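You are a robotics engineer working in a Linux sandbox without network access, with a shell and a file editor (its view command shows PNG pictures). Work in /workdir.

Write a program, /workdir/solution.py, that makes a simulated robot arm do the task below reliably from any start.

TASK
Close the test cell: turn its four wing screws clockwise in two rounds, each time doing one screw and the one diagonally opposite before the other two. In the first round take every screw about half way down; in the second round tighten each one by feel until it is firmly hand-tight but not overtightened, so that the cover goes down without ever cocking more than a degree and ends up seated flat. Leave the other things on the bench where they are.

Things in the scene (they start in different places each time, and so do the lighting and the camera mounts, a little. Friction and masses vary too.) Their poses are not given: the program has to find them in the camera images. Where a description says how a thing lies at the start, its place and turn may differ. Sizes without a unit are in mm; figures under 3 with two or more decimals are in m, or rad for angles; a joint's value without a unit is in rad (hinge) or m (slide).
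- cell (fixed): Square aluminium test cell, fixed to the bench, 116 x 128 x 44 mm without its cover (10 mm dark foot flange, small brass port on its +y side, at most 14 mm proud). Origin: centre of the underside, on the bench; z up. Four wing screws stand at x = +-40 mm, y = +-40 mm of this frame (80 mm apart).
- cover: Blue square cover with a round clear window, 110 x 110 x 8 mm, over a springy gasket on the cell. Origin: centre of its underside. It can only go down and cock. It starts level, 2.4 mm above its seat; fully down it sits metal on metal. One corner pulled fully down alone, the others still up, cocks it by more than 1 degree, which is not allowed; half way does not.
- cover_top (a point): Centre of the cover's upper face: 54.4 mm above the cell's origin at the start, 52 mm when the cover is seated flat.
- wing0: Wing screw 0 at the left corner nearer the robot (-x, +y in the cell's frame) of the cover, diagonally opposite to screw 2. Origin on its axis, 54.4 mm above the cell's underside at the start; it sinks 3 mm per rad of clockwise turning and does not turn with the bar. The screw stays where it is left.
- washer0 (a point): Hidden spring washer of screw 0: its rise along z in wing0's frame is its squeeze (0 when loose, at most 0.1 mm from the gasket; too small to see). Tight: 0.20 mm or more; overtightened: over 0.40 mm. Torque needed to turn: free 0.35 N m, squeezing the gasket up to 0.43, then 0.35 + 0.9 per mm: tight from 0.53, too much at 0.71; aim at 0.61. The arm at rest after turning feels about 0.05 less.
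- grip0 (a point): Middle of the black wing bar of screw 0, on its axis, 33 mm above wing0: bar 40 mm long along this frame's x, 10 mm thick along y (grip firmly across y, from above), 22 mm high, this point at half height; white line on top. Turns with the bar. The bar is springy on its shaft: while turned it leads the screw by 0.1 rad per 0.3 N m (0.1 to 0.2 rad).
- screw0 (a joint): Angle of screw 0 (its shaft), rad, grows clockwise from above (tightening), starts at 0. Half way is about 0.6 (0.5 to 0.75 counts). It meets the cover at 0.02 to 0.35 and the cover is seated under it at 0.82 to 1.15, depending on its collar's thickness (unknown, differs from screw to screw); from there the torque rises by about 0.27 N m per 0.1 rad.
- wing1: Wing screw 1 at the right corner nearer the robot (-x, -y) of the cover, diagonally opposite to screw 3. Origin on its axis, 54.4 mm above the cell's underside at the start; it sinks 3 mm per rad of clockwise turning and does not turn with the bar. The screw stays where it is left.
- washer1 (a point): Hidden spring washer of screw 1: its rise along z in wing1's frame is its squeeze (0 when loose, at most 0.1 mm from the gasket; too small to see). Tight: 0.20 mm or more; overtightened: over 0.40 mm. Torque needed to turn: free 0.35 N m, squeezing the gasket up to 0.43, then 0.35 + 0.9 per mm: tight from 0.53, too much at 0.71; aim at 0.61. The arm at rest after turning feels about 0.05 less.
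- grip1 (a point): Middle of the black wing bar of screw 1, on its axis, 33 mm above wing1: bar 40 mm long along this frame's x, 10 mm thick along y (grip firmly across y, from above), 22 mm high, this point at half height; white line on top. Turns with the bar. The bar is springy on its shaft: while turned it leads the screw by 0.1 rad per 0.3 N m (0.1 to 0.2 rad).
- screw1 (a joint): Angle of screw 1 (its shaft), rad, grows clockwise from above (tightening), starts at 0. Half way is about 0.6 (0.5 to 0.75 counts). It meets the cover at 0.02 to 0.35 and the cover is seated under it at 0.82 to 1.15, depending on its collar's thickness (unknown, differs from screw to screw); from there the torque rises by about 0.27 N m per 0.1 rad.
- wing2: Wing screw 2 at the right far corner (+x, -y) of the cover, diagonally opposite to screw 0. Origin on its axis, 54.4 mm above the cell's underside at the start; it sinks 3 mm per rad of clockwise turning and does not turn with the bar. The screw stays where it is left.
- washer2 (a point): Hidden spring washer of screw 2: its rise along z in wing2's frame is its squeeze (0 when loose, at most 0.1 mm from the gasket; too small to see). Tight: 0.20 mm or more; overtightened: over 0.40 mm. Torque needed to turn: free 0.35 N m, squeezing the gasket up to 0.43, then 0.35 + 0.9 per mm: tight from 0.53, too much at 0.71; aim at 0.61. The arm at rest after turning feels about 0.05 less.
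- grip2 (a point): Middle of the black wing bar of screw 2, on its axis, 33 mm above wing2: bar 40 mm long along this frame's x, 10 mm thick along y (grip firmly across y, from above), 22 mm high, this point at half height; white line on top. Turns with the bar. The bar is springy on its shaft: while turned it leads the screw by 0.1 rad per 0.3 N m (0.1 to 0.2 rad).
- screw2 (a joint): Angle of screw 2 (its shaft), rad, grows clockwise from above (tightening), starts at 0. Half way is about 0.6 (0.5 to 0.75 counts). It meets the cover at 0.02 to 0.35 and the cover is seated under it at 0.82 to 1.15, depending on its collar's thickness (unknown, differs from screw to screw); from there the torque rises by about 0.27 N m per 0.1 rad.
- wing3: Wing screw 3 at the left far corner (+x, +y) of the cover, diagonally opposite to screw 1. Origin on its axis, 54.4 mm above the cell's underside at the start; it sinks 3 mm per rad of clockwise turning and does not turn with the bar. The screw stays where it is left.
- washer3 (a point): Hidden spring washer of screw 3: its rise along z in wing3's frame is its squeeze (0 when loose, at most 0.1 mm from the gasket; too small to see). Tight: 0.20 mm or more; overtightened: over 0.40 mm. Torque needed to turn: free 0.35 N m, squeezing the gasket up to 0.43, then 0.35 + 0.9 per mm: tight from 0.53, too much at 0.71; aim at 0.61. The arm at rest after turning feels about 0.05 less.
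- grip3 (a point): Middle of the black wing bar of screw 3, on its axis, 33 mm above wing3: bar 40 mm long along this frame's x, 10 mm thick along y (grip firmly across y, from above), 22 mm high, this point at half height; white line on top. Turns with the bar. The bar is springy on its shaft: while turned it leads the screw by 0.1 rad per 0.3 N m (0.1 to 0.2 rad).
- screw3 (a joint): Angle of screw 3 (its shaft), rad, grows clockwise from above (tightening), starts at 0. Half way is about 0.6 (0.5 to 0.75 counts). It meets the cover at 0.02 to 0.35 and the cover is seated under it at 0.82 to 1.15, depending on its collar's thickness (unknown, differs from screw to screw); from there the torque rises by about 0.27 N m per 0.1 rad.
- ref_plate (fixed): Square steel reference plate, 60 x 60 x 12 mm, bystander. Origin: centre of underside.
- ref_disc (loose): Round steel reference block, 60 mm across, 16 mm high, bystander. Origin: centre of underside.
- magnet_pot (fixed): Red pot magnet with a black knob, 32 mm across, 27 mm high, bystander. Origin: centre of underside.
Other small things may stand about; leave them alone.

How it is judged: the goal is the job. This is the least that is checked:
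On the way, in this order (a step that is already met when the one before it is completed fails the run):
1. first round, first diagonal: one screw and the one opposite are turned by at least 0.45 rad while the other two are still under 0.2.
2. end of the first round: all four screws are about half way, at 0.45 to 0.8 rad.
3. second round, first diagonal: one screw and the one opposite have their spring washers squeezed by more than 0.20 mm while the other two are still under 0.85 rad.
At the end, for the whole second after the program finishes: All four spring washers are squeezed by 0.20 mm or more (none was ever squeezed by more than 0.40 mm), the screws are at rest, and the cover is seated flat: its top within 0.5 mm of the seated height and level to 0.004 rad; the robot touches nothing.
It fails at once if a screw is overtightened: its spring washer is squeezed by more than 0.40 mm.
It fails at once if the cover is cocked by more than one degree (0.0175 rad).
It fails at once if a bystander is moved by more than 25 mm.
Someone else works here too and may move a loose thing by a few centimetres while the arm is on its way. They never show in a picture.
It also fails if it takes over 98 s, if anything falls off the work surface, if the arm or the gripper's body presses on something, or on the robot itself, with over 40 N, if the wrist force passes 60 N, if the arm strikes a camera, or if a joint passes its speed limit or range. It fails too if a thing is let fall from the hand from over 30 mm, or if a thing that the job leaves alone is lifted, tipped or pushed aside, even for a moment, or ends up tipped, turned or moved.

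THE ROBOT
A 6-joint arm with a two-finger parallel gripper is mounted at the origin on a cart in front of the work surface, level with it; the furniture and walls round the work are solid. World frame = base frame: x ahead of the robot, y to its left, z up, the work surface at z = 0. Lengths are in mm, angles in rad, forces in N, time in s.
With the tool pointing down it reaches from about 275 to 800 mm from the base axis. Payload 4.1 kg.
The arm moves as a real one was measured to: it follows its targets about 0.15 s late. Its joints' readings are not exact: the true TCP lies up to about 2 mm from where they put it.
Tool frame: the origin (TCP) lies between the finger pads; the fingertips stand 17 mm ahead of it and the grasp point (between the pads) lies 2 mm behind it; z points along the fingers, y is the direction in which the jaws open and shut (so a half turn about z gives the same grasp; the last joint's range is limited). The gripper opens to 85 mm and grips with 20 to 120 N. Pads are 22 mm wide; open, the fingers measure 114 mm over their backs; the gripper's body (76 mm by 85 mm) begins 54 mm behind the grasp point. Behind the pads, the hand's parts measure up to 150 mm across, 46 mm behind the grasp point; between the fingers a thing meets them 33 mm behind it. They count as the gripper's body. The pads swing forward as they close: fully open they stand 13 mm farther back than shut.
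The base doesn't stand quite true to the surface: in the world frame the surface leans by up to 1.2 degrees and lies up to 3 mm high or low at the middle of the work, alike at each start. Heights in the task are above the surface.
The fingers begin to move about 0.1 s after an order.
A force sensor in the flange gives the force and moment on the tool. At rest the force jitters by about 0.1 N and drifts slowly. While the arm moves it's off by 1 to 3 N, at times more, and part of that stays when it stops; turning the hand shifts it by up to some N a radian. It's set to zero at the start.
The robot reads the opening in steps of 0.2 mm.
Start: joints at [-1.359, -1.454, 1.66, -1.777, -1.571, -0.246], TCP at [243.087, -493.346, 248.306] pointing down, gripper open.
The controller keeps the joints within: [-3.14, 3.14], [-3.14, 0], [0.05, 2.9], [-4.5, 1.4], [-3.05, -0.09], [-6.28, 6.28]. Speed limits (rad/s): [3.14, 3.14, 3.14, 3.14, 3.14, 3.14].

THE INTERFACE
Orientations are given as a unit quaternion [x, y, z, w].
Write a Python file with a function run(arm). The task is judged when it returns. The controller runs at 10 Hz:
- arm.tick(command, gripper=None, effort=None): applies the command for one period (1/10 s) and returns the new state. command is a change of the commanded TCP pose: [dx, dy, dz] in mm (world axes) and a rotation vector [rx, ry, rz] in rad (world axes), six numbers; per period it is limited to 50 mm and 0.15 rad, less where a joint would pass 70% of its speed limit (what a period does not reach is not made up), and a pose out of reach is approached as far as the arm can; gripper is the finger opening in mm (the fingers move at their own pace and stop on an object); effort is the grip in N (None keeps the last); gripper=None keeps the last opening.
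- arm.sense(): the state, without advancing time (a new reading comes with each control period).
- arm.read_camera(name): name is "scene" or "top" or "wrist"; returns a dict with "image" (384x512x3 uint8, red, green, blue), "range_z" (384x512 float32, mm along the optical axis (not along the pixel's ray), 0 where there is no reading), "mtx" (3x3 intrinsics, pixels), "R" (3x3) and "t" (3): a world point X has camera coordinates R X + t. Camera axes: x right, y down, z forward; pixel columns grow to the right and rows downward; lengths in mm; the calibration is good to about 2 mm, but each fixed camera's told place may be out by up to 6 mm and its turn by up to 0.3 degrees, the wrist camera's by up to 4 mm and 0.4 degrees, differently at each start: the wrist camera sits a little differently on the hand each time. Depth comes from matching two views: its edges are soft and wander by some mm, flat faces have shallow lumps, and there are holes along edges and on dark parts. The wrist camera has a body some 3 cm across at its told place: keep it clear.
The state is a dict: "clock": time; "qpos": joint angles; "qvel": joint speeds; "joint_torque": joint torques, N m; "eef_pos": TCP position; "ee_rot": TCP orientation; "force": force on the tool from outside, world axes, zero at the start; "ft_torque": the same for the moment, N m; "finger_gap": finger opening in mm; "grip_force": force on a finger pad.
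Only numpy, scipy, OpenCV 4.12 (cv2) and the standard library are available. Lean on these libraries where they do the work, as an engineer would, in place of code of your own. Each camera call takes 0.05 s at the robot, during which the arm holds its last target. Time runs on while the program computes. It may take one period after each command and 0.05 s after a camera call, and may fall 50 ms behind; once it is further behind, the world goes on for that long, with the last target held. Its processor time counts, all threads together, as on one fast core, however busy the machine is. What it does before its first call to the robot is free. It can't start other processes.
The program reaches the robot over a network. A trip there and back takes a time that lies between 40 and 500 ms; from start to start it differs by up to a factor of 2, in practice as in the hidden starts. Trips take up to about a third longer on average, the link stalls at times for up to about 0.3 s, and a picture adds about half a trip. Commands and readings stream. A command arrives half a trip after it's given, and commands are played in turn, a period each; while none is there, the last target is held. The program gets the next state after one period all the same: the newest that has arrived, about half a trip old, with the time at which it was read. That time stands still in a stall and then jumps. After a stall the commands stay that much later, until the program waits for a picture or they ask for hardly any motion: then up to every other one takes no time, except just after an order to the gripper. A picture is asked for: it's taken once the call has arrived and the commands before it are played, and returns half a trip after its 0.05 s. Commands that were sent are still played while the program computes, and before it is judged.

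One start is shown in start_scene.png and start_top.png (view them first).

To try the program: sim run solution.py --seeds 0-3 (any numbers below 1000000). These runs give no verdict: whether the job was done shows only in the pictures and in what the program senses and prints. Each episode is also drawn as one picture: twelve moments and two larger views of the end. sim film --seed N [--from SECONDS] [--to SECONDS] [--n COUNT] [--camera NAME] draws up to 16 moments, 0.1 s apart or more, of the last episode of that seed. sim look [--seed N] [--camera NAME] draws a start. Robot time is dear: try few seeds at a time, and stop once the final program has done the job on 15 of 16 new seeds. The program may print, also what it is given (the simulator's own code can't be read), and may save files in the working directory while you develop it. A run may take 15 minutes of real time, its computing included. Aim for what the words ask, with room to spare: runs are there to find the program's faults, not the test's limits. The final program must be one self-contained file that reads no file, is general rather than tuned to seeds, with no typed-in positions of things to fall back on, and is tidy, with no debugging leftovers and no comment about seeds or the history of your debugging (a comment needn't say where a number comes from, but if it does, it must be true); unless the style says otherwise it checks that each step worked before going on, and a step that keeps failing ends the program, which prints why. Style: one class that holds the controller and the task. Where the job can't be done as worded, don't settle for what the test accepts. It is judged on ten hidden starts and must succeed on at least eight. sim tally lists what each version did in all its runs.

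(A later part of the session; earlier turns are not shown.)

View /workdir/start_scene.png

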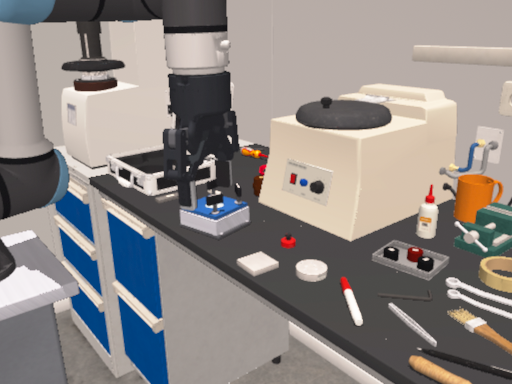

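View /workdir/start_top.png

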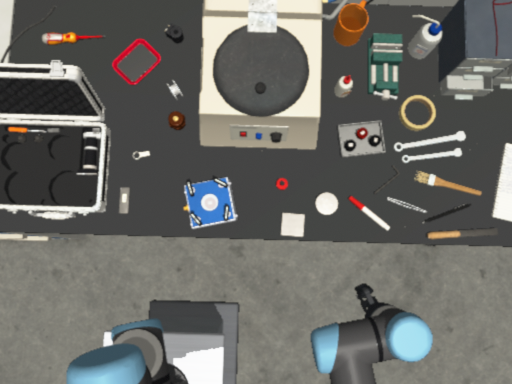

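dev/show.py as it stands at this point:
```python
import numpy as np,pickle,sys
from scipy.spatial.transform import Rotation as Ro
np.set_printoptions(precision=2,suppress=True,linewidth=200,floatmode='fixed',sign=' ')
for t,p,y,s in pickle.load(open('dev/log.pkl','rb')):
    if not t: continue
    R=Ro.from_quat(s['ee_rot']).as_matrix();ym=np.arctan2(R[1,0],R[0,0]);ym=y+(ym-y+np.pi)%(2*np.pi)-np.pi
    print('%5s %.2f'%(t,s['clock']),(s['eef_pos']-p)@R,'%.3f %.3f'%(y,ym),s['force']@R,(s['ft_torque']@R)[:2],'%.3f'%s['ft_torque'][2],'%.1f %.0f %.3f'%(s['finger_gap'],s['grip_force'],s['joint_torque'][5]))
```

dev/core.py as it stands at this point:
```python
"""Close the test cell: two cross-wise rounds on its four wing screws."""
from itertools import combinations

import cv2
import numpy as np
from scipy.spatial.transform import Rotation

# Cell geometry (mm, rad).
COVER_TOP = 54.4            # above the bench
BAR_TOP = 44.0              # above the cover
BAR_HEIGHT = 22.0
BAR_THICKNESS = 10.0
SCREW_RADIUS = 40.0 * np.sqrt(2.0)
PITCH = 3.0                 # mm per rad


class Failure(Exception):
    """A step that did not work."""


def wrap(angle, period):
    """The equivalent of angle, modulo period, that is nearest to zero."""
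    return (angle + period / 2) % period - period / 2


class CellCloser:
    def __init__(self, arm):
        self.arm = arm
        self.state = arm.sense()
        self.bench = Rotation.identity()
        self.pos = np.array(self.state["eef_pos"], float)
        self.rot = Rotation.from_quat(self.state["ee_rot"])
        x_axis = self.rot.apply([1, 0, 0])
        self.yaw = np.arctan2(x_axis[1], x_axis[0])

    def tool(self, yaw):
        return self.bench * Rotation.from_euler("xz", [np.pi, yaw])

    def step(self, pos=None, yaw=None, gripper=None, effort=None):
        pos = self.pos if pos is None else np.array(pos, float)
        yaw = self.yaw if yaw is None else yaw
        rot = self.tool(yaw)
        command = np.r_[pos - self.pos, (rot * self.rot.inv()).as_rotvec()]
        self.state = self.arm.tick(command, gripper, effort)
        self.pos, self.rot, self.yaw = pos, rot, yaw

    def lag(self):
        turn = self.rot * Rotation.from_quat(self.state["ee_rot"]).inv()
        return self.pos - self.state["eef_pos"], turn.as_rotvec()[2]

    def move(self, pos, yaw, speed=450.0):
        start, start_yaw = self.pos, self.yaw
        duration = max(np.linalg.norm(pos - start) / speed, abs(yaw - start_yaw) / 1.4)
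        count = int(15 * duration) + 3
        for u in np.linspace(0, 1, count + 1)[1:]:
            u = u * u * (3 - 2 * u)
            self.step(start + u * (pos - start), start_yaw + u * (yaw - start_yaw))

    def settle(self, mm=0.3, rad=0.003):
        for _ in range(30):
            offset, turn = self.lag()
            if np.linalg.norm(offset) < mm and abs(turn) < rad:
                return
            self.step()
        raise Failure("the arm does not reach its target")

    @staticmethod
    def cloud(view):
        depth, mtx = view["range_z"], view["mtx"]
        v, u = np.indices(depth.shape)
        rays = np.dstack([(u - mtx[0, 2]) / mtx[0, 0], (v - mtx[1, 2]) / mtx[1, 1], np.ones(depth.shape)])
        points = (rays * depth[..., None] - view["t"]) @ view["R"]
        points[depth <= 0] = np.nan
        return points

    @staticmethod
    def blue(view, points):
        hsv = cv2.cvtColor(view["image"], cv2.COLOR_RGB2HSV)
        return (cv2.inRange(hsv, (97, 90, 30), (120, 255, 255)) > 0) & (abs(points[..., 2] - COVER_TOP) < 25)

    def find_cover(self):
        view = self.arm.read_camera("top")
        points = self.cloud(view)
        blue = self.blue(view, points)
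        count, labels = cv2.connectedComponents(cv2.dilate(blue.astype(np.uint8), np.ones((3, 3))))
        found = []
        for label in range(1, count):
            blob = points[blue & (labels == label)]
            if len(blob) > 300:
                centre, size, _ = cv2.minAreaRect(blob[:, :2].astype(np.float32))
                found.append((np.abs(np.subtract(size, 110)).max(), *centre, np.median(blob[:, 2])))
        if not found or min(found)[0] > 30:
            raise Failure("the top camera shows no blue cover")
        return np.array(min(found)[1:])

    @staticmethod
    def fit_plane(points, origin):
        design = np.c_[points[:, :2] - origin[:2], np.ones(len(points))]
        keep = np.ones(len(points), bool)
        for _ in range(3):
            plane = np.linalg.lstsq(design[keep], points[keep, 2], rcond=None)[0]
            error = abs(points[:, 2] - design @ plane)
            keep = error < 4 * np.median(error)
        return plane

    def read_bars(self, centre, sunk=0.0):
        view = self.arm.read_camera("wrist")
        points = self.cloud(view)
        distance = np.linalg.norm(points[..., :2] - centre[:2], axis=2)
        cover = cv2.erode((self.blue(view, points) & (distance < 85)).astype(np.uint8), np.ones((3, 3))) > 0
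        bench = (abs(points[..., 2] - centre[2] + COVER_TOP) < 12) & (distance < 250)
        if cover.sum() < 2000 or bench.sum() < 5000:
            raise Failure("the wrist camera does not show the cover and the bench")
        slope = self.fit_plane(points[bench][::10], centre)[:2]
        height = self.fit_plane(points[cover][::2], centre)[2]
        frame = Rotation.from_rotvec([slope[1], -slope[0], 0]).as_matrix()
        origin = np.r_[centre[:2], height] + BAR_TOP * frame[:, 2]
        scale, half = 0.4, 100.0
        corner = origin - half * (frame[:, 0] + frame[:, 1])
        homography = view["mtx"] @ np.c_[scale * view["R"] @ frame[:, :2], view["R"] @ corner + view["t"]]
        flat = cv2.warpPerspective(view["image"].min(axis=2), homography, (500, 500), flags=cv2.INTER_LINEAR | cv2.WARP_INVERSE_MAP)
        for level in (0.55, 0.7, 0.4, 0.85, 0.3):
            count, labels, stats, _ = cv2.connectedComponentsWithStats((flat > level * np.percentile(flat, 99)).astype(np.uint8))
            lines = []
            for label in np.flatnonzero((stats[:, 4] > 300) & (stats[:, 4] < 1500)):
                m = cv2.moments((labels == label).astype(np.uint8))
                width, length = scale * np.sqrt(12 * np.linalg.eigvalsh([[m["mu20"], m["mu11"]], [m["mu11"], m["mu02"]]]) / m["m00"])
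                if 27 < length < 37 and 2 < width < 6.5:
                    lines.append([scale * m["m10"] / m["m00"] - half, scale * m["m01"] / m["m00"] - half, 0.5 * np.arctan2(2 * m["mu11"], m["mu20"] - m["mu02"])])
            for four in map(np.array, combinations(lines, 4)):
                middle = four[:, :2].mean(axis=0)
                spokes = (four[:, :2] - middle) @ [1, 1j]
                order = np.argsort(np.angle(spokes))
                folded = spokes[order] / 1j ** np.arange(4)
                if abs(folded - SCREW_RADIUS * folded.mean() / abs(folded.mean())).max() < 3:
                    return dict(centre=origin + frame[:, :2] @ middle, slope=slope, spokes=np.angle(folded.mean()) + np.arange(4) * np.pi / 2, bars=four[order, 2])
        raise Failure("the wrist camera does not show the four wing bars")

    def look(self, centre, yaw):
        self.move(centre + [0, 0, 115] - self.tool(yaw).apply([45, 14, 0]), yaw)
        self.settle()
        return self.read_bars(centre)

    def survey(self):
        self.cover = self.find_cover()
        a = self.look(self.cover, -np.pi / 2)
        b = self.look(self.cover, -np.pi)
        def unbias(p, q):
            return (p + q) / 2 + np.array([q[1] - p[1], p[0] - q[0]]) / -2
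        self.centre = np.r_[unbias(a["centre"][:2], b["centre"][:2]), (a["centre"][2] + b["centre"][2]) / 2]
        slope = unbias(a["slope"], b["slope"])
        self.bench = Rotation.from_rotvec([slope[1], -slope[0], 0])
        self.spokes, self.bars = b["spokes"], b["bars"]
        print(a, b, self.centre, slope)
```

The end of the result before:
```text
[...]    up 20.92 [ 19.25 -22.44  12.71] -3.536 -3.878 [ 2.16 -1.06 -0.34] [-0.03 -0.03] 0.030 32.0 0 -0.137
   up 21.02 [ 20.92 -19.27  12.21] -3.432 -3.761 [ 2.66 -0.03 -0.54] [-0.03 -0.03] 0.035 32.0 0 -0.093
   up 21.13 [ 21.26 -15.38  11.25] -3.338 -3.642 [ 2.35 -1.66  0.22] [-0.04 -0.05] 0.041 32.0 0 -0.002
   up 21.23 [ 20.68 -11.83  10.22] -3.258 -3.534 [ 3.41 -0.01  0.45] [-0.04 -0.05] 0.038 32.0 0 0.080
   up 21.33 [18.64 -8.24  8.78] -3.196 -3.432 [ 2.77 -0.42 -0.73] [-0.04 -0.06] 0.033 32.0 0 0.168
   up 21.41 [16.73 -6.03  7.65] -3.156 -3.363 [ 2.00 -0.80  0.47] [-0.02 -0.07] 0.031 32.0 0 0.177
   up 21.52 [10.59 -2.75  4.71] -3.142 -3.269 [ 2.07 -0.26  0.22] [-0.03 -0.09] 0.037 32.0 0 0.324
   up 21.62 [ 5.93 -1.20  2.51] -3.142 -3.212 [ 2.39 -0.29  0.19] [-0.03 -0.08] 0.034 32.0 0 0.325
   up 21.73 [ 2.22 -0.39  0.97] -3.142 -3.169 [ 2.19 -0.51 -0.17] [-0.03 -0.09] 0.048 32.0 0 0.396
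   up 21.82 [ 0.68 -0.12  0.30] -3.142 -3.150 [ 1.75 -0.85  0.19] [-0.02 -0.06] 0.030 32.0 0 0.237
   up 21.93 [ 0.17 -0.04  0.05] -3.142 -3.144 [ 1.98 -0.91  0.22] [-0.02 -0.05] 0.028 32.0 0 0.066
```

```bash
cd /workdir; sed -i "s/'%.3f'%s\['ft_torque'\]\[2\]/'%.3f'%-(s['ft_torque']@R)[2]/" dev/show.py; python3 dev/show.py | awk '{print $1,$2,$(NF-3), $0}' | cut -c1-150 | grep -v "^up\|^down" | awk 'NR%2==0'
```

```text
tare 8.12 0.035  tare 8.12 [ 0.00 -0.04 -0.01] -3.693 -3.693 [ 1.97 -0.73 -0.14] [-0.05 -0.04] 0.035 32.0 0 0.010
close 8.33 0.020 close 8.33 [ 0.01 -0.02 -0.03] -3.693 -3.693 [ 2.14 -1.16  0.17] [-0.03 -0.04] 0.020 32.0 0 0.014
close 8.52 0.027 close 8.52 [-0.00 -0.02 -0.02] -3.693 -3.693 [ 1.89 -0.99  0.07] [-0.04 -0.04] 0.027 19.9 0 0.005
close 8.72 -0.015 close 8.72 [-0.22 -2.25 -0.22] -3.693 -3.695 [  7.80 -26.31  -9.43] [ 6.79  1.56] -0.015 9.8 21 -0.029
close 8.93 -0.011 close 8.93 [-0.23 -2.26 -0.23] -3.693 -3.695 [  7.89 -26.29  -9.34] [ 6.76  1.56] -0.011 9.8 21 -0.046
close 9.12 -0.006 close 9.12 [-0.24 -2.24 -0.23] -3.693 -3.695 [  7.62 -26.23  -9.33] [ 6.77  1.57] -0.006 9.8 21 -0.027
close 9.32 -0.019 close 9.32 [-0.21 -2.24 -0.23] -3.693 -3.695 [  7.97 -26.31  -9.36] [ 6.77  1.57] -0.019 9.8 21 -0.033
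firm 9.53 -0.004  firm 9.53 [-0.22 -2.23 -0.21] -3.693 -3.695 [  7.89 -26.40  -9.46] [ 6.77  1.56] -0.004 9.8 21 -0.041
firm 9.62 -0.019  firm 9.62 [-0.26 -2.33 -0.38] -3.693 -3.695 [ 10.16 -27.26 -13.86] [ 7.18  2.21] -0.019 8.4 105 -0.041
firm 9.93 -0.014  firm 9.93 [-0.24 -2.34 -0.36] -3.693 -3.695 [ 10.07 -27.26 -13.83] [ 7.18  2.19] -0.014 8.4 105 -0.021
firm 10.12 -0.015  firm 10.12 [-0.25 -2.34 -0.39] -3.693 -3.695 [ 10.02 -27.39 -14.03] [ 7.19  2.18] -0.015 8.4 105 -0.020
y 10.32 -0.008     y 10.32 [-0.25 -2.74 -0.37] -3.693 -3.695 [ 10.06 -27.15 -13.58] [ 7.17  2.17] -0.008 8.4 105 -0.048
y 10.51 -0.009     y 10.51 [-0.22 -2.63 -0.37] -3.693 -3.695 [ 10.24 -27.93 -14.16] [ 7.38  2.24] -0.009 8.4 105 -0.023
y 10.73 -0.018     y 10.73 [-0.25 -2.53 -0.36] -3.693 -3.695 [ 10.77 -29.38 -14.39] [ 7.80  2.33] -0.018 8.4 105 -0.044
y 10.93 -0.018     y 10.93 [-0.24 -2.53 -0.37] -3.693 -3.695 [ 10.47 -29.69 -14.49] [ 7.82  2.34] -0.018 8.4 105 -0.034
0 11.12 -0.017     0 11.12 [-0.26 -2.14 -0.37] -3.693 -3.695 [ 10.48 -29.58 -14.44] [ 7.81  2.34] -0.017 8.4 105 -0.040
0 11.32 -0.020     0 11.32 [-0.27 -2.30 -0.39] -3.693 -3.695 [ 10.17 -27.81 -13.98] [ 7.28  2.21] -0.020 8.4 105 -0.033
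0 11.53 -0.013     0 11.53 [-0.25 -2.33 -0.38] -3.693 -3.695 [ 10.12 -27.35 -13.86] [ 7.18  2.18] -0.013 8.4 105 -0.035
x 11.72 -0.016     x 11.72 [-0.65 -2.34 -0.35] -3.693 -3.695 [  9.91 -27.35 -13.95] [ 7.17  2.17] -0.016 8.4 105 -0.048
x 11.93 -0.019     x 11.93 [-0.49 -2.32 -0.40] -3.693 -3.695 [  6.77 -26.95 -11.43] [ 7.05  1.32] -0.019 8.4 104 -0.046
x 12.12 -0.025     x 12.12 [-0.46 -2.31 -0.39] -3.693 -3.695 [  6.23 -26.77 -11.07] [ 7.00  1.17] -0.025 8.4 104 -0.031
0 12.33 -0.015     0 12.33 [-0.07 -2.32 -0.42] -3.693 -3.695 [  6.22 -26.65 -10.82] [ 7.00  1.16] -0.015 8.4 104 -0.035
0 12.52 -0.018     0 12.52 [-0.14 -2.35 -0.39] -3.693 -3.695 [  7.61 -26.92 -12.06] [ 7.04  1.56] -0.018 8.4 104 -0.036
0 12.72 -0.017     0 12.72 [-0.25 -2.33 -0.40] -3.693 -3.695 [  9.85 -27.31 -13.90] [ 7.17  2.14] -0.017 8.4 105 -0.040
z 12.93 -0.013     z 12.93 [-0.23 -2.32 -0.76] -3.693 -3.695 [  9.95 -27.39 -13.97] [ 7.18  2.18] -0.013 8.4 105 -0.035
z 13.12 -0.015     z 13.12 [-0.29 -2.33 -0.71] -3.693 -3.695 [ 11.41 -27.48 -17.53] [ 7.25  2.58] -0.015 8.4 105 -0.050
z 13.31 -0.015     z 13.31 [-0.33 -2.32 -0.66] -3.693 -3.695 [ 12.90 -28.07 -20.28] [ 7.33  3.00] -0.015 8.4 106 -0.045
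z 13.52 -0.023     z 13.52 [-0.32 -2.32 -0.66] -3.693 -3.695 [ 12.95 -28.06 -20.53] [ 7.34  3.03] -0.023 8.4 106 -0.019
0 13.72 -0.012     0 13.72 [-0.33 -2.33 -0.25] -3.693 -3.695 [ 12.80 -28.07 -20.74] [ 7.33  3.04] -0.012 8.4 106 -0.041
0 13.93 -0.019     0 13.93 [-0.26 -2.32 -0.37] -3.693 -3.695 [ 10.07 -27.55 -14.34] [ 7.20  2.28] -0.019 8.4 105 -0.021
0 14.13 -0.019     0 14.13 [-0.26 -2.32 -0.39] -3.693 -3.695 [  9.82 -27.48 -13.88] [ 7.17  2.18] -0.019 8.4 105 -0.027
turn 14.32 -0.017  turn 14.32 [-0.26 -2.33 -0.38] -3.753 -3.695 [  9.97 -27.27 -13.74] [ 7.17  2.19] -0.017 8.4 105 0.228
turn 14.52 0.083  turn 14.52 [-0.32 -2.29 -0.37] -3.813 -3.727 [  8.91 -27.10 -13.12] [ 7.12  1.88] 0.083 8.4 105 0.164
turn 14.73 0.236  turn 14.73 [-0.45 -2.17 -0.55] -3.873 -3.789 [  6.92 -26.70 -12.87] [ 7.01  1.27] 0.236 8.4 104 0.247
turn 14.93 0.295  turn 14.93 [-0.59 -2.10 -0.64] -3.933 -3.846 [  5.32 -26.42 -12.07] [ 6.83  0.74] 0.295 8.4 104 0.296
turn 15.13 0.300  turn 15.13 [-0.76 -1.98 -0.65] -3.993 -3.908 [  3.13 -25.71 -11.94] [ 6.59  0.19] 0.300 8.4 104 0.285
turn 15.33 0.307  turn 15.33 [-0.88 -1.88 -0.64] -4.053 -3.968 [  1.45 -24.47 -11.33] [ 6.33 -0.35] 0.307 8.4 104 0.302
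turn 15.53 0.318  turn 15.53 [-0.98 -1.72 -0.66] -4.113 -4.028 [ -0.54 -23.93 -10.63] [ 6.03 -0.82] 0.318 8.4 104 0.298
turn 15.72 0.317  turn 15.72 [-1.09 -1.60 -0.66] -4.173 -4.086 [ -2.68 -22.68 -10.10] [ 5.71 -1.29] 0.317 8.4 104 0.323
turn 15.93 0.331  turn 15.93 [-1.20 -1.46 -0.68] -4.233 -4.146 [ -4.00 -21.06  -9.85] [ 5.33 -1.74] 0.331 8.4 104 0.315
turn 16.13 0.335  turn 16.13 [-1.28 -1.31 -0.68] -4.293 -4.208 [ -5.72 -20.08  -8.37] [ 4.92 -2.19] 0.335 8.4 104 0.328
turn 16.32 0.340  turn 16.32 [-1.39 -1.16 -0.70] -4.353 -4.265 [ -7.34 -18.11  -8.06] [ 4.51 -2.58] 0.340 8.4 104 0.313
rest 16.53 0.356  rest 16.53 [-1.49 -1.00 -0.64] -4.383 -4.328 [ -8.99 -16.87  -7.15] [ 4.02 -2.98] 0.356 8.4 103 0.352
rest 16.73 0.352  rest 16.73 [-1.53 -0.89 -0.48] -4.383 -4.375 [-10.10 -15.81  -6.21] [ 3.64 -3.25] 0.352 8.4 103 0.054
rest 16.79 0.352  rest 16.79 [-1.51 -0.87 -0.44] -4.383 -4.380 [-10.27 -15.53  -6.29] [ 3.62 -3.26] 0.352 8.4 103 0.207
rest 17.11 0.353  rest 17.11 [-1.55 -0.85 -0.47] -4.383 -4.384 [-10.24 -15.60  -6.19] [ 3.59 -3.30] 0.353 8.4 103 0.325
rest 17.33 0.352  rest 17.33 [-1.55 -0.87 -0.45] -4.383 -4.384 [-10.08 -15.61  -6.13] [ 3.59 -3.29] 0.352 8.4 103 0.344
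back 17.52 0.357  back 17.52 [-1.53 -0.86 -0.46] -4.353 -4.384 [-10.24 -15.63  -6.10] [ 3.57 -3.29] 0.357 8.4 103 0.349
back 17.71 0.325  back 17.71 [-1.54 -0.86 -0.45] -4.293 -4.378 [-10.52 -15.73  -6.40] [ 3.66 -3.25] 0.325 8.4 103 -0.030
rest 17.93 0.188  rest 17.93 [-1.46 -1.02 -0.44] -4.263 -4.325 [ -8.45 -17.62  -7.59] [ 4.16 -2.89] 0.188 8.4 103 0.122
rest 18.13 0.061  rest 18.13 [-1.40 -1.16 -0.42] -4.263 -4.274 [ -6.93 -18.42  -8.62] [ 4.53 -2.52] 0.061 8.4 104 0.294
rest 18.33 0.045  rest 18.33 [-1.39 -1.19 -0.45] -4.263 -4.265 [ -6.63 -18.55  -8.83] [ 4.59 -2.48] 0.045 8.4 104 0.039
open 18.52 0.040  open 18.52 [-1.38 -1.16 -0.43] -4.263 -4.265 [ -6.48 -18.63  -8.91] [ 4.58 -2.46] 0.040 8.4 104 0.004
open 18.73 0.026  open 18.73 [-0.86 -0.85 -0.15] -4.263 -4.264 [ 3.06 -0.40  0.01] [-0.15  0.12] 0.026 14.3 0 -0.004
open 18.93 0.034  open 18.93 [-0.01 -0.02 -0.01] -4.263 -4.263 [ 2.09 -1.42  0.15] [-0.05 -0.02] 0.034 32.0 0 -0.009
open 18.97 0.025  open 18.97 [-0.02 -0.03 -0.02] -4.263 -4.263 [ 2.30 -1.22 -0.03] [-0.05 -0.02] 0.025 32.0 0 -0.014
```

```bash
cd /workdir; cat > solution.py <<'E'
"""Close the test cell: turn its four wing screws cross-wise in two rounds.

The top camera finds the cover, the wrist camera the wing bars. Each bar is
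turned with the hand yielding to side forces: by angle in the first round, by
torque in the second. Units are mm, rad, N and N m. Yaw counts anticlockwise
from above, screw angles and screw torques clockwise.
"""
from collections import namedtuple
from itertools import combinations

import cv2
import numpy as np
from scipy.spatial.transform import Rotation

# The cell.
COVER_SIZE = 110.0
COVER_TOP = 54.4                    # above the bench, at the start
COVER_TRAVEL = 2.4
BAR_TOP = 44.0                      # above the cover, at the start
BAR_HEIGHT = 22.0
SCREW_RADIUS = 40.0 * np.sqrt(2.0)  # from the cover's centre
PITCH = 3.0                         # mm per rad

# The job. Screws are numbered round the cover, so i + 2 is opposite to i. The
# leading screw of a diagonal stops a little short of its partner, which keeps
# the cover flatter in both rounds.
ORDER = (0, 2, 1, 3)
HALF_WAY = (0.57, 0.58, 0.64, 0.63)
HALF_WAY_RANGE = (0.5, 0.75)
TIGHT_TORQUE = 0.60
TIGHT_RANGE = (0.80, 1.30)          # screw angles at which that torque is credible
ATTEMPTS = 3

# The hand on a bar.
OPENING = 32.0
GAP_ON_BAR = (6.0, 13.0)
LIGHT_GRIP, FIRM_GRIP = 20.0, 100.0
BAR_STIFFNESS = 2.8                 # N m per rad: the bar's spring and the pads
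SEATED_STIFFNESS = 1.45             # the same in series with the spring washer
GRIP_STIFFNESS = np.array([25.0, 15.0, 60.0])  # N per mm along the tool's axes
FORCE_LIMIT = 30.0

# Free motion, per control period.
HOVER = 30.0                        # TCP above the bars' tops
LOOK_OFFSET = np.array([-45.0, -14.0, -70.0])  # TCP from the bars' centre, tool axes
LOOK_YAW = -np.pi                   # wrist camera on the side of the robot's base
MAX_STEP, STEP_RAMP = 42.0, 9.0
MAX_TURN, TURN_RAMP = 0.14, 0.04

Sighting = namedtuple("Sighting", "centre slope spokes bars")


class Failure(Exception):
    """A step that did not work."""


def wrap(angle, period):
    """The equivalent of angle, modulo period, that is nearest to zero."""
    return (angle + period / 2) % period - period / 2


class CellCloser:
    """Controller and task."""

    def __init__(self, arm):
        self.arm = arm
        self.state = arm.sense()
        self.fresh = True                   # the last state was a new reading
        self.bench = Rotation.identity()    # lean of the bench
        self.pos = np.array(self.state["eef_pos"], float)   # commanded pose
        self.rot = Rotation.from_quat(self.state["ee_rot"])
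        self.yaw = self.rot.as_euler("xyz")[2]
        self.force_zero = np.zeros(3)
        self.torque_zero = 0.0
        self.centre = None                  # of the bars' tops at the start
        self.start = None                   # sighting before any screw was turned
        self.angles = np.zeros(4)           # how far each screw has been turned

    # ---------------------------------------------------------------- motion

    def tool(self, yaw):
        """Orientation of the hand pointing square at the bench."""
        return self.bench * Rotation.from_euler("xz", [np.pi, yaw])

    def step(self, pos=None, yaw=None, gripper=None, effort=None):
        """Command a pose for one period."""
        pos = self.pos if pos is None else pos
        yaw = self.yaw if yaw is None else yaw
        rot = self.tool(yaw)
        command = np.r_[pos - self.pos, (rot * self.rot.inv()).as_rotvec()]
        state = self.arm.tick(command, gripper, effort)
        self.fresh = state["clock"] > self.state["clock"]
        self.state, self.pos, self.rot, self.yaw = state, pos, rot, yaw

    def wait(self, done, why, action=None, periods=30):
        """Hold still, or repeat action, until done() is true."""
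        for _ in range(periods):
            if done():
                return
            (action or self.step)()
        raise Failure(why)

    def hand_yaw(self):
        """Measured yaw, in the same turn as the commanded one."""
        lag = Rotation.from_quat(self.state["ee_rot"]) * self.rot.inv()
        return self.yaw + lag.as_rotvec()[2]

    def move(self, pos, yaw, max_step=MAX_STEP, guarded=False):
        """Command a straight move with a trapezoidal speed profile."""
        start, start_yaw = self.pos, self.yaw
        length, turn = np.linalg.norm(pos - start), abs(yaw - start_yaw)
        top = 1 / max(length / max_step, turn / MAX_TURN, 1)
        ramp = 1 / max(length / STEP_RAMP, turn / TURN_RAMP, 1)
        shares = np.zeros(0)
        while shares.sum() < 1:
            index = np.arange(1, len(shares) + 2)
            shares = np.minimum(ramp * np.minimum(index, index[::-1]), top)
        for part in np.cumsum(shares) / shares.sum():
            self.step(start + part * (pos - start), start_yaw + part * (yaw - start_yaw))
            if guarded:
                self.check_force()

    def settle(self, mm=0.3, rad=0.003):
        """Wait until the arm has arrived."""
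        def arrived():
            self.check_force()
            return (np.linalg.norm(self.state["eef_pos"] - self.pos) < mm
                    and abs(self.hand_yaw() - self.yaw) < rad)
        self.wait(arrived, "the arm does not reach its target")

    # ------------------------------------------------------------------ feel

    def force(self):
        return self.state["force"] - self.force_zero

    def torque(self):
        """Clockwise torque that the hand puts on the bar."""
        axis = Rotation.from_quat(self.state["ee_rot"]).apply([0, 0, -1])
        return float(axis @ self.state["ft_torque"]) - self.torque_zero

    def screw_yaw(self):
        """Yaw at which the gripped bar would rest if it were let go."""
        return self.hand_yaw() + self.torque() / BAR_STIFFNESS

    def average(self, read, count, action=None):
        """Mean of read() over the next count new readings."""
        samples = []

        def sample():
            (action or self.step)()
            if self.fresh:
                samples.append(read())
        self.wait(lambda: len(samples) >= count, "no readings arrive", sample)
        return np.mean(samples, axis=0)

    def tare(self):
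        bias = self.average(lambda: np.r_[self.force(), self.torque()], 4)
        self.force_zero = self.force_zero + bias[:3]
        self.torque_zero += bias[3]

    def check_force(self):
        force = np.linalg.norm(self.force())
        if force > FORCE_LIMIT:
            raise Failure(f"the hand meets a force of {force:.0f} N")

    def comply(self, yaw=None):
        """One period on a bar, moving towards where it would push no more.

        The aim is taken from the pose and force of one and the same reading,
        so the link's delay does not make the hand overshoot.
        """
        self.check_force()
        give = self.rot.apply(self.rot.inv().apply(self.force()) / GRIP_STIFFNESS)
        self.step(self.pos + 0.7 * (self.state["eef_pos"] + give - self.pos), yaw)

    # ---------------------------------------------------------------- vision

    @staticmethod
    def cloud(view):
        """World point of each pixel, NaN where there is no depth."""
        depth, mtx = view["range_z"], view["mtx"]
        v, u = np.indices(depth.shape)
        local = np.dstack([(u - mtx[0, 2]) / mtx[0, 0] * depth,
                           (v - mtx[1, 2]) / mtx[1, 1] * depth, depth])
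        points = (local - view["t"]) @ view["R"]
        points[depth <= 0] = np.nan
        return points

    @staticmethod
    def cover_mask(view, points):
        """Blue pixels at about the cover's height."""
        hsv = cv2.cvtColor(view["image"], cv2.COLOR_RGB2HSV)
        blue = cv2.inRange(hsv, (97, 80, 30), (120, 255, 255)) > 0
        return blue & (abs(points[..., 2] - COVER_TOP) < 25)

    @staticmethod
    def fit_plane(points, origin):
        """Slopes along x and y and height at origin, outliers left out."""
        design = np.c_[points[:, :2] - origin[:2], np.ones(len(points))]
        keep = np.ones(len(points), bool)
        for _ in range(3):
            plane = np.linalg.lstsq(design[keep], points[keep, 2], rcond=None)[0]
            error = abs(points[:, 2] - design @ plane)
            keep = error < 4 * np.median(error)
        return plane

    @staticmethod
    def lean(slope):
        return Rotation.from_rotvec([slope[1], -slope[0], 0])

    def find_cover(self):
        """Rough centre of the cover's upper face, from the top camera."""
        view = self.arm.read_camera("top")
        points = self.cloud(view)
        mask = self.cover_mask(view, points)
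        count, labels = cv2.connectedComponents(cv2.dilate(mask.astype(np.uint8), None))
        found = []
        for label in range(1, count):
            blob = points[mask & (labels == label)]
            if len(blob) > 300:
                middle, size, _ = cv2.minAreaRect(blob[:, :2].astype(np.float32))
                misfit = np.abs(np.subtract(size, COVER_SIZE)).max()
                found.append((misfit, *middle, np.median(blob[:, 2])))
        if not found or min(found)[0] > 30:
            raise Failure("the top camera shows no blue cover")
        return np.array(min(found)[1:])

    @staticmethod
    def white_lines(picture, level, scale):
        """x, y (mm from the corner) and direction of blobs shaped like a bar's line."""
        count, labels, stats, _ = cv2.connectedComponentsWithStats((picture > level).astype(np.uint8))
        areas = stats[:, cv2.CC_STAT_AREA] * scale ** 2
        lines = []
        for label in np.flatnonzero((areas > 50) & (areas < 240)):
            m = cv2.moments((labels == label).astype(np.uint8))
            spread = np.array([[m["mu20"], m["mu11"]], [m["mu11"], m["mu02"]]]) / m["m00"]
            width, length = scale * np.sqrt(12 * np.linalg.eigvalsh(spread))
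            if 27 < length < 37 and 2 < width < 6.5:
                lines.append([scale * m["m10"] / m["m00"], scale * m["m01"] / m["m00"],
                              np.arctan2(2 * m["mu11"], m["mu20"] - m["mu02"]) / 2])
        return lines

    def read_bars(self):
        """Find the four bars in a wrist picture, rectified to the plane of their tops."""
        view = self.arm.read_camera("wrist")
        points = self.cloud(view)
        distance = np.linalg.norm(points[..., :2] - self.centre[:2], axis=2)
        cover = cv2.erode((self.cover_mask(view, points) & (distance < 85)).astype(np.uint8), None) > 0
        if cover.sum() < 2000:
            raise Failure("the wrist camera does not show the cover")
        height = self.fit_plane(points[cover][::2], self.centre)[2]
        bench = (abs(points[..., 2] - height + COVER_TOP) < 12) & (distance < 250)
        if bench.sum() < 5000:
            raise Failure("the wrist camera does not show the bench")
        slope = self.fit_plane(points[bench][::10], self.centre)[:2]

        scale, size = 0.4, 500
        axes = self.lean(slope).as_matrix()
        corner = np.r_[self.centre[:2], height] + axes @ [-scale * size / 2, -scale * size / 2, BAR_TOP]
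        homography = view["mtx"] @ np.c_[scale * view["R"] @ axes[:, :2], view["R"] @ corner + view["t"]]
        picture = cv2.warpPerspective(view["image"].min(axis=2), homography, (size, size),
                                      flags=cv2.INTER_LINEAR | cv2.WARP_INVERSE_MAP)
        white = np.percentile(picture, 99)
        for share in (0.55, 0.7, 0.4, 0.85, 0.3):
            for four in map(np.array, combinations(self.white_lines(picture, share * white, scale), 4)):
                middle = four[:, :2].mean(axis=0)
                spokes = (four[:, :2] - middle) @ [1, 1j]
                order = np.argsort(np.angle(spokes))
                folded = spokes[order] / 1j ** np.arange(4)     # a square folds onto one point
                first = np.angle(folded.mean())
                if abs(folded - SCREW_RADIUS * np.exp(1j * first)).max() < 3:
                    return Sighting(corner + axes[:, :2] @ middle, slope,
                                    first + np.arange(4) * np.pi / 2, four[order, 2])
        raise Failure("the wrist camera does not show the four wing bars")

    def look(self, yaw):
        """Sight the bars from above, from a little aside if they do not show."""
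        shifts = iter(([0, 0, 0], [12, 12, 0], [0, -15, -10]))

        def attempt():
            self.move(self.centre + self.tool(yaw).apply(LOOK_OFFSET + next(shifts)), yaw)
            self.settle()
            return self.read_bars()
        return self.retry(attempt)

    def survey(self):
        """Locate the screws from two views a quarter turn apart.

        The error in the wrist camera's mount turns with the hand, so the two
        views lie on a circle round the truth.
        """
        def truth(p, q):
            return (p + q + [q[1] - p[1], p[0] - q[0]]) / 2

        self.centre = self.retry(self.find_cover) + [0, 0, BAR_TOP]
        first, second = self.look(LOOK_YAW + np.pi / 2), self.look(LOOK_YAW)
        if np.linalg.norm(first.centre - second.centre) > 15:
            raise Failure("the two views of the cell disagree")
        self.centre = np.r_[truth(first.centre[:2], second.centre[:2]),
                            (first.centre[2] + second.centre[2]) / 2]
        self.bench = self.lean(truth(first.slope, second.slope))
        self.start = second

    def inspect(self):
        """Measure the screw angles with the camera; return how far the cover has sunk."""
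        seen = self.look(LOOK_YAW)
        shift = round((seen.spokes[0] - self.start.spokes[0]) / (np.pi / 2))
        self.angles += wrap(self.start.bars - np.roll(seen.bars, shift) - self.angles, np.pi)
        return self.start.centre[2] - seen.centre[2]

    # ---------------------------------------------------------------- screws

    def on_axis(self, screw, height):
        """Point on a screw's axis, height above its bar's top at the start."""
        spoke = self.start.spokes[screw]
        return self.centre + self.bench.apply(
            [SCREW_RADIUS * np.cos(spoke), SCREW_RADIUS * np.sin(spoke), height])

    def grip(self, screw):
        """Take hold of a bar; return the yaw that stands for screw angle zero."""
        # Of the two grasps, take the one that keeps the camera towards the robot.
        preferred = LOOK_YAW + 0.35
        yaw = preferred + wrap(self.start.bars[screw] - self.angles[screw] - preferred, np.pi)
        self.step(gripper=OPENING, effort=LIGHT_GRIP)
        self.move(self.on_axis(screw, HOVER), yaw)
        self.wait(lambda: abs(self.state["finger_gap"] - OPENING) < 3, "the fingers do not move")
        self.move(self.on_axis(screw, -BAR_HEIGHT / 2 - PITCH * self.angles[screw]), yaw,
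                  max_step=10.0, guarded=True)
        self.settle(mm=1.0, rad=0.01)
        self.tare()
        self.step(gripper=0.0)
        self.wait(lambda: self.state["finger_gap"] < GAP_ON_BAR[1], "the fingers do not close")
        self.step(gripper=0.0, effort=FIRM_GRIP)
        self.wait(lambda: self.state["grip_force"] > 0.8 * FIRM_GRIP and np.linalg.norm(self.force()) < 3,
                  "no firm, centred grip on the bar", self.comply)
        self.check_hold()
        return self.average(self.screw_yaw, 2, self.comply) + self.angles[screw]

    def check_hold(self):
        if not GAP_ON_BAR[0] < self.state["finger_gap"] < GAP_ON_BAR[1]:
            raise Failure("the bar is not flat between the pads")

    def turn(self, screw, zero, remaining, tolerance):
        """Turn clockwise until remaining(), the angle the hand has yet to go, is used up.

        The command never runs farther ahead of the latest reading than that
        angle, so late readings slow the hand down and cannot make it overshoot.
        """
        arrived = 0
        for _ in range(100):
            self.check_hold()
            self.angles[screw] = zero - self.screw_yaw()
            if self.angles[screw] > TIGHT_RANGE[1]:
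                raise Failure("the screw turns on without getting tight")
            to_go = remaining()
            arrived += self.fresh and to_go < tolerance
            if arrived >= 2:
                return
            self.comply(self.yaw - np.clip(self.yaw - self.hand_yaw() + to_go, 0, 0.05))
        raise Failure("the screw does not turn")

    def release(self, screw):
        """Let the bar's spring unwind, open the fingers and rise."""
        if self.state["finger_gap"] < GAP_ON_BAR[1]:
            rest = self.screw_yaw()
            for yaw in np.linspace(self.yaw, max(rest, self.yaw), 4)[1:]:
                self.step(yaw=yaw)
        self.step(gripper=OPENING, effort=LIGHT_GRIP)
        self.wait(lambda: self.state["finger_gap"] > 20, "the fingers do not open")
        above = self.on_axis(screw, HOVER)
        self.move(np.r_[self.pos[:2], above[2]], self.yaw)

    def take_half_way(self, screw):
        zero = self.grip(screw)

        def remaining():
            if self.torque() > TIGHT_TORQUE:
                raise Failure("the screw binds before half way")
            return HALF_WAY[screw] - self.angles[screw] + max(0.3 - self.torque(), 0) / BAR_STIFFNESS
        self.turn(screw, zero, remaining, tolerance=0.015)
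        print(f"screw {screw}: half way, at {self.angles[screw]:.2f} rad and {self.torque():.2f} N m")

    def tighten(self, screw):
        zero = self.grip(screw)

        def remaining():
            # Assume that the cover is seated already, after any wind-up of the bar.
            wind_up = max(0.3 - self.torque(), 0)
            return wind_up / BAR_STIFFNESS + (TIGHT_TORQUE - self.torque() - wind_up) / SEATED_STIFFNESS
        self.turn(screw, zero, remaining, tolerance=0.008)
        if self.angles[screw] < TIGHT_RANGE[0]:
            raise Failure("the screw binds before the cover can be seated")
        print(f"screw {screw}: tight, at {self.angles[screw]:.2f} rad and {self.torque():.2f} N m")

    # ------------------------------------------------------------------ task

    @staticmethod
    def retry(attempt, recover=None):
        """Repeat a step that fails; pass the failure on after the last attempt."""
        for left in reversed(range(ATTEMPTS)):
            try:
                return attempt()
            except Failure as failure:
                if not left:
                    raise
                print(f"trying again: {failure}")
                if recover:
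                    recover()

    def work_on(self, screw, job):
        def attempt():
            try:
                job(screw)
            finally:
                self.release(screw)
        self.retry(attempt, recover=self.inspect)

    def first_round(self):
        for screw in ORDER:
            if self.angles[screw] < HALF_WAY_RANGE[0]:
                self.work_on(screw, self.take_half_way)
        self.inspect()
        print("first round, angles seen:", self.angles.round(2))
        if self.angles.min() < HALF_WAY_RANGE[0]:
            raise Failure("a screw is short of half way")

    def second_round(self):
        for screw in ORDER:
            self.work_on(screw, self.tighten)
        felt = self.angles.copy()
        sunk = self.inspect()
        print("second round, angles seen:", self.angles.round(2), f"cover down by {sunk:.1f} mm")
        if abs(self.angles - felt).max() > 0.1:
            raise Failure("the screws do not stand where the hand left them")
        if abs(sunk - COVER_TRAVEL) > 1.0:
            raise Failure("the cover is not seen at its seated height")

    def close_cell(self):
        self.survey()
        self.retry(self.first_round)
        if self.angles.max() > HALF_WAY_RANGE[1]:
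            raise Failure("a screw has gone past half way in the first round")
        self.second_round()


def run(arm):
    try:
        CellCloser(arm).close_cell()
        print("the cell is closed")
    except Failure as failure:
        print(f"stopped: {failure}")
E
cat > dev/tail.py <<'E'

import pickle,sys
def run(arm):
    c=CellCloser(arm);log=[];st=c.step;views=[]
    def step(*a,**k):
        st(*a,**k)
        f=sys._getframe(1);names=[]
        while f: names.append(f.f_code.co_name);f=f.f_back
        t=[n for n in names if n in('tare','grip','turn','release')]
        log.append((t[0] if t else '',c.pos,c.yaw,c.state,c.torque(),c.force(),c.angles.copy()))
    c.step=step
    rb=c.read_bars
    def read():
        r=rb();print(' seen',round(c.state['clock'],1),r.centre.round(2),(r.slope*57.3).round(2),r.spokes[0].round(3),r.bars.round(3));return r
    c.read_bars=read
    try:
        c.close_cell();print('closed',c.state['clock'])
        EXTRA
    except Failure as f: print('stopped',f)
    finally: pickle.dump(log,open('/workdir/dev/log_%d_%d.pkl'%(c.centre[0],c.centre[1]),'wb'))
E
(cat solution.py; sed 's/EXTRA/pass/' dev/tail.py) > dev/t.py; sim run dev/t.py --seeds 2; ls dev
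```

```text
seed 2: ran (75.73 s)
  peaks (forces smoothed over 0.04 s; joint_speed as a share of its limit): {'wrist_N': 12.89, 'joint_speed': 0.48}
  printed:
     seen 2.5 [521.69 -66.11  96.1 ] [-1.24 -0.9 ] -2.607 [-0.539  0.65  -0.154  0.245]
     seen 4.5 [525.41 -67.54  95.99] [-0.94 -0.63] -2.615 [-0.549  0.652 -0.151  0.26 ]
    screw 0: half way, at 0.57 rad and 0.40 N m
    screw 2: half way, at 0.64 rad and 0.42 N m
    screw 1: half way, at 0.58 rad and 0.36 N m
    screw 3: half way, at 0.64 rad and 0.37 N m
     seen 32.0 [525.03 -67.49  94.64] [-0.94 -0.64] -2.61 [-1.121  0.068 -0.789 -0.393]
    first round, angles seen: [0.57 0.58 0.64 0.65]
    screw 0: tight, at 1.16 rad and 0.59 N m
    screw 2: tight, at 1.03 rad and 0.59 N m
    screw 1: tight, at 1.10 rad and 0.59 N m
    trying again: the screw turns on without getting tight
     seen 62.8 [524.93 -67.22  93.68] [-0.95 -0.64] -2.609 [ 1.451 -0.438 -1.159 -1.053]
    trying again: the screw turns on without getting tight
     seen 69.3 [524.94 -67.23  93.65] [-0.95 -0.64] -2.609 [ 1.452 -0.439 -1.159 -1.053]
    stopped the screw turns on without getting tight
seed 2 drawn, picture: /workdir/pics/film_4_2.png
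1 run
a0.py
a1.py
a2.py
core.py
log.pkl
log_522_-68.pkl
o.png
o2.png
p0.pkl
p0.py
p1.py
p1_526.pkl
p2.py
show.py
t.py
tail.py
```

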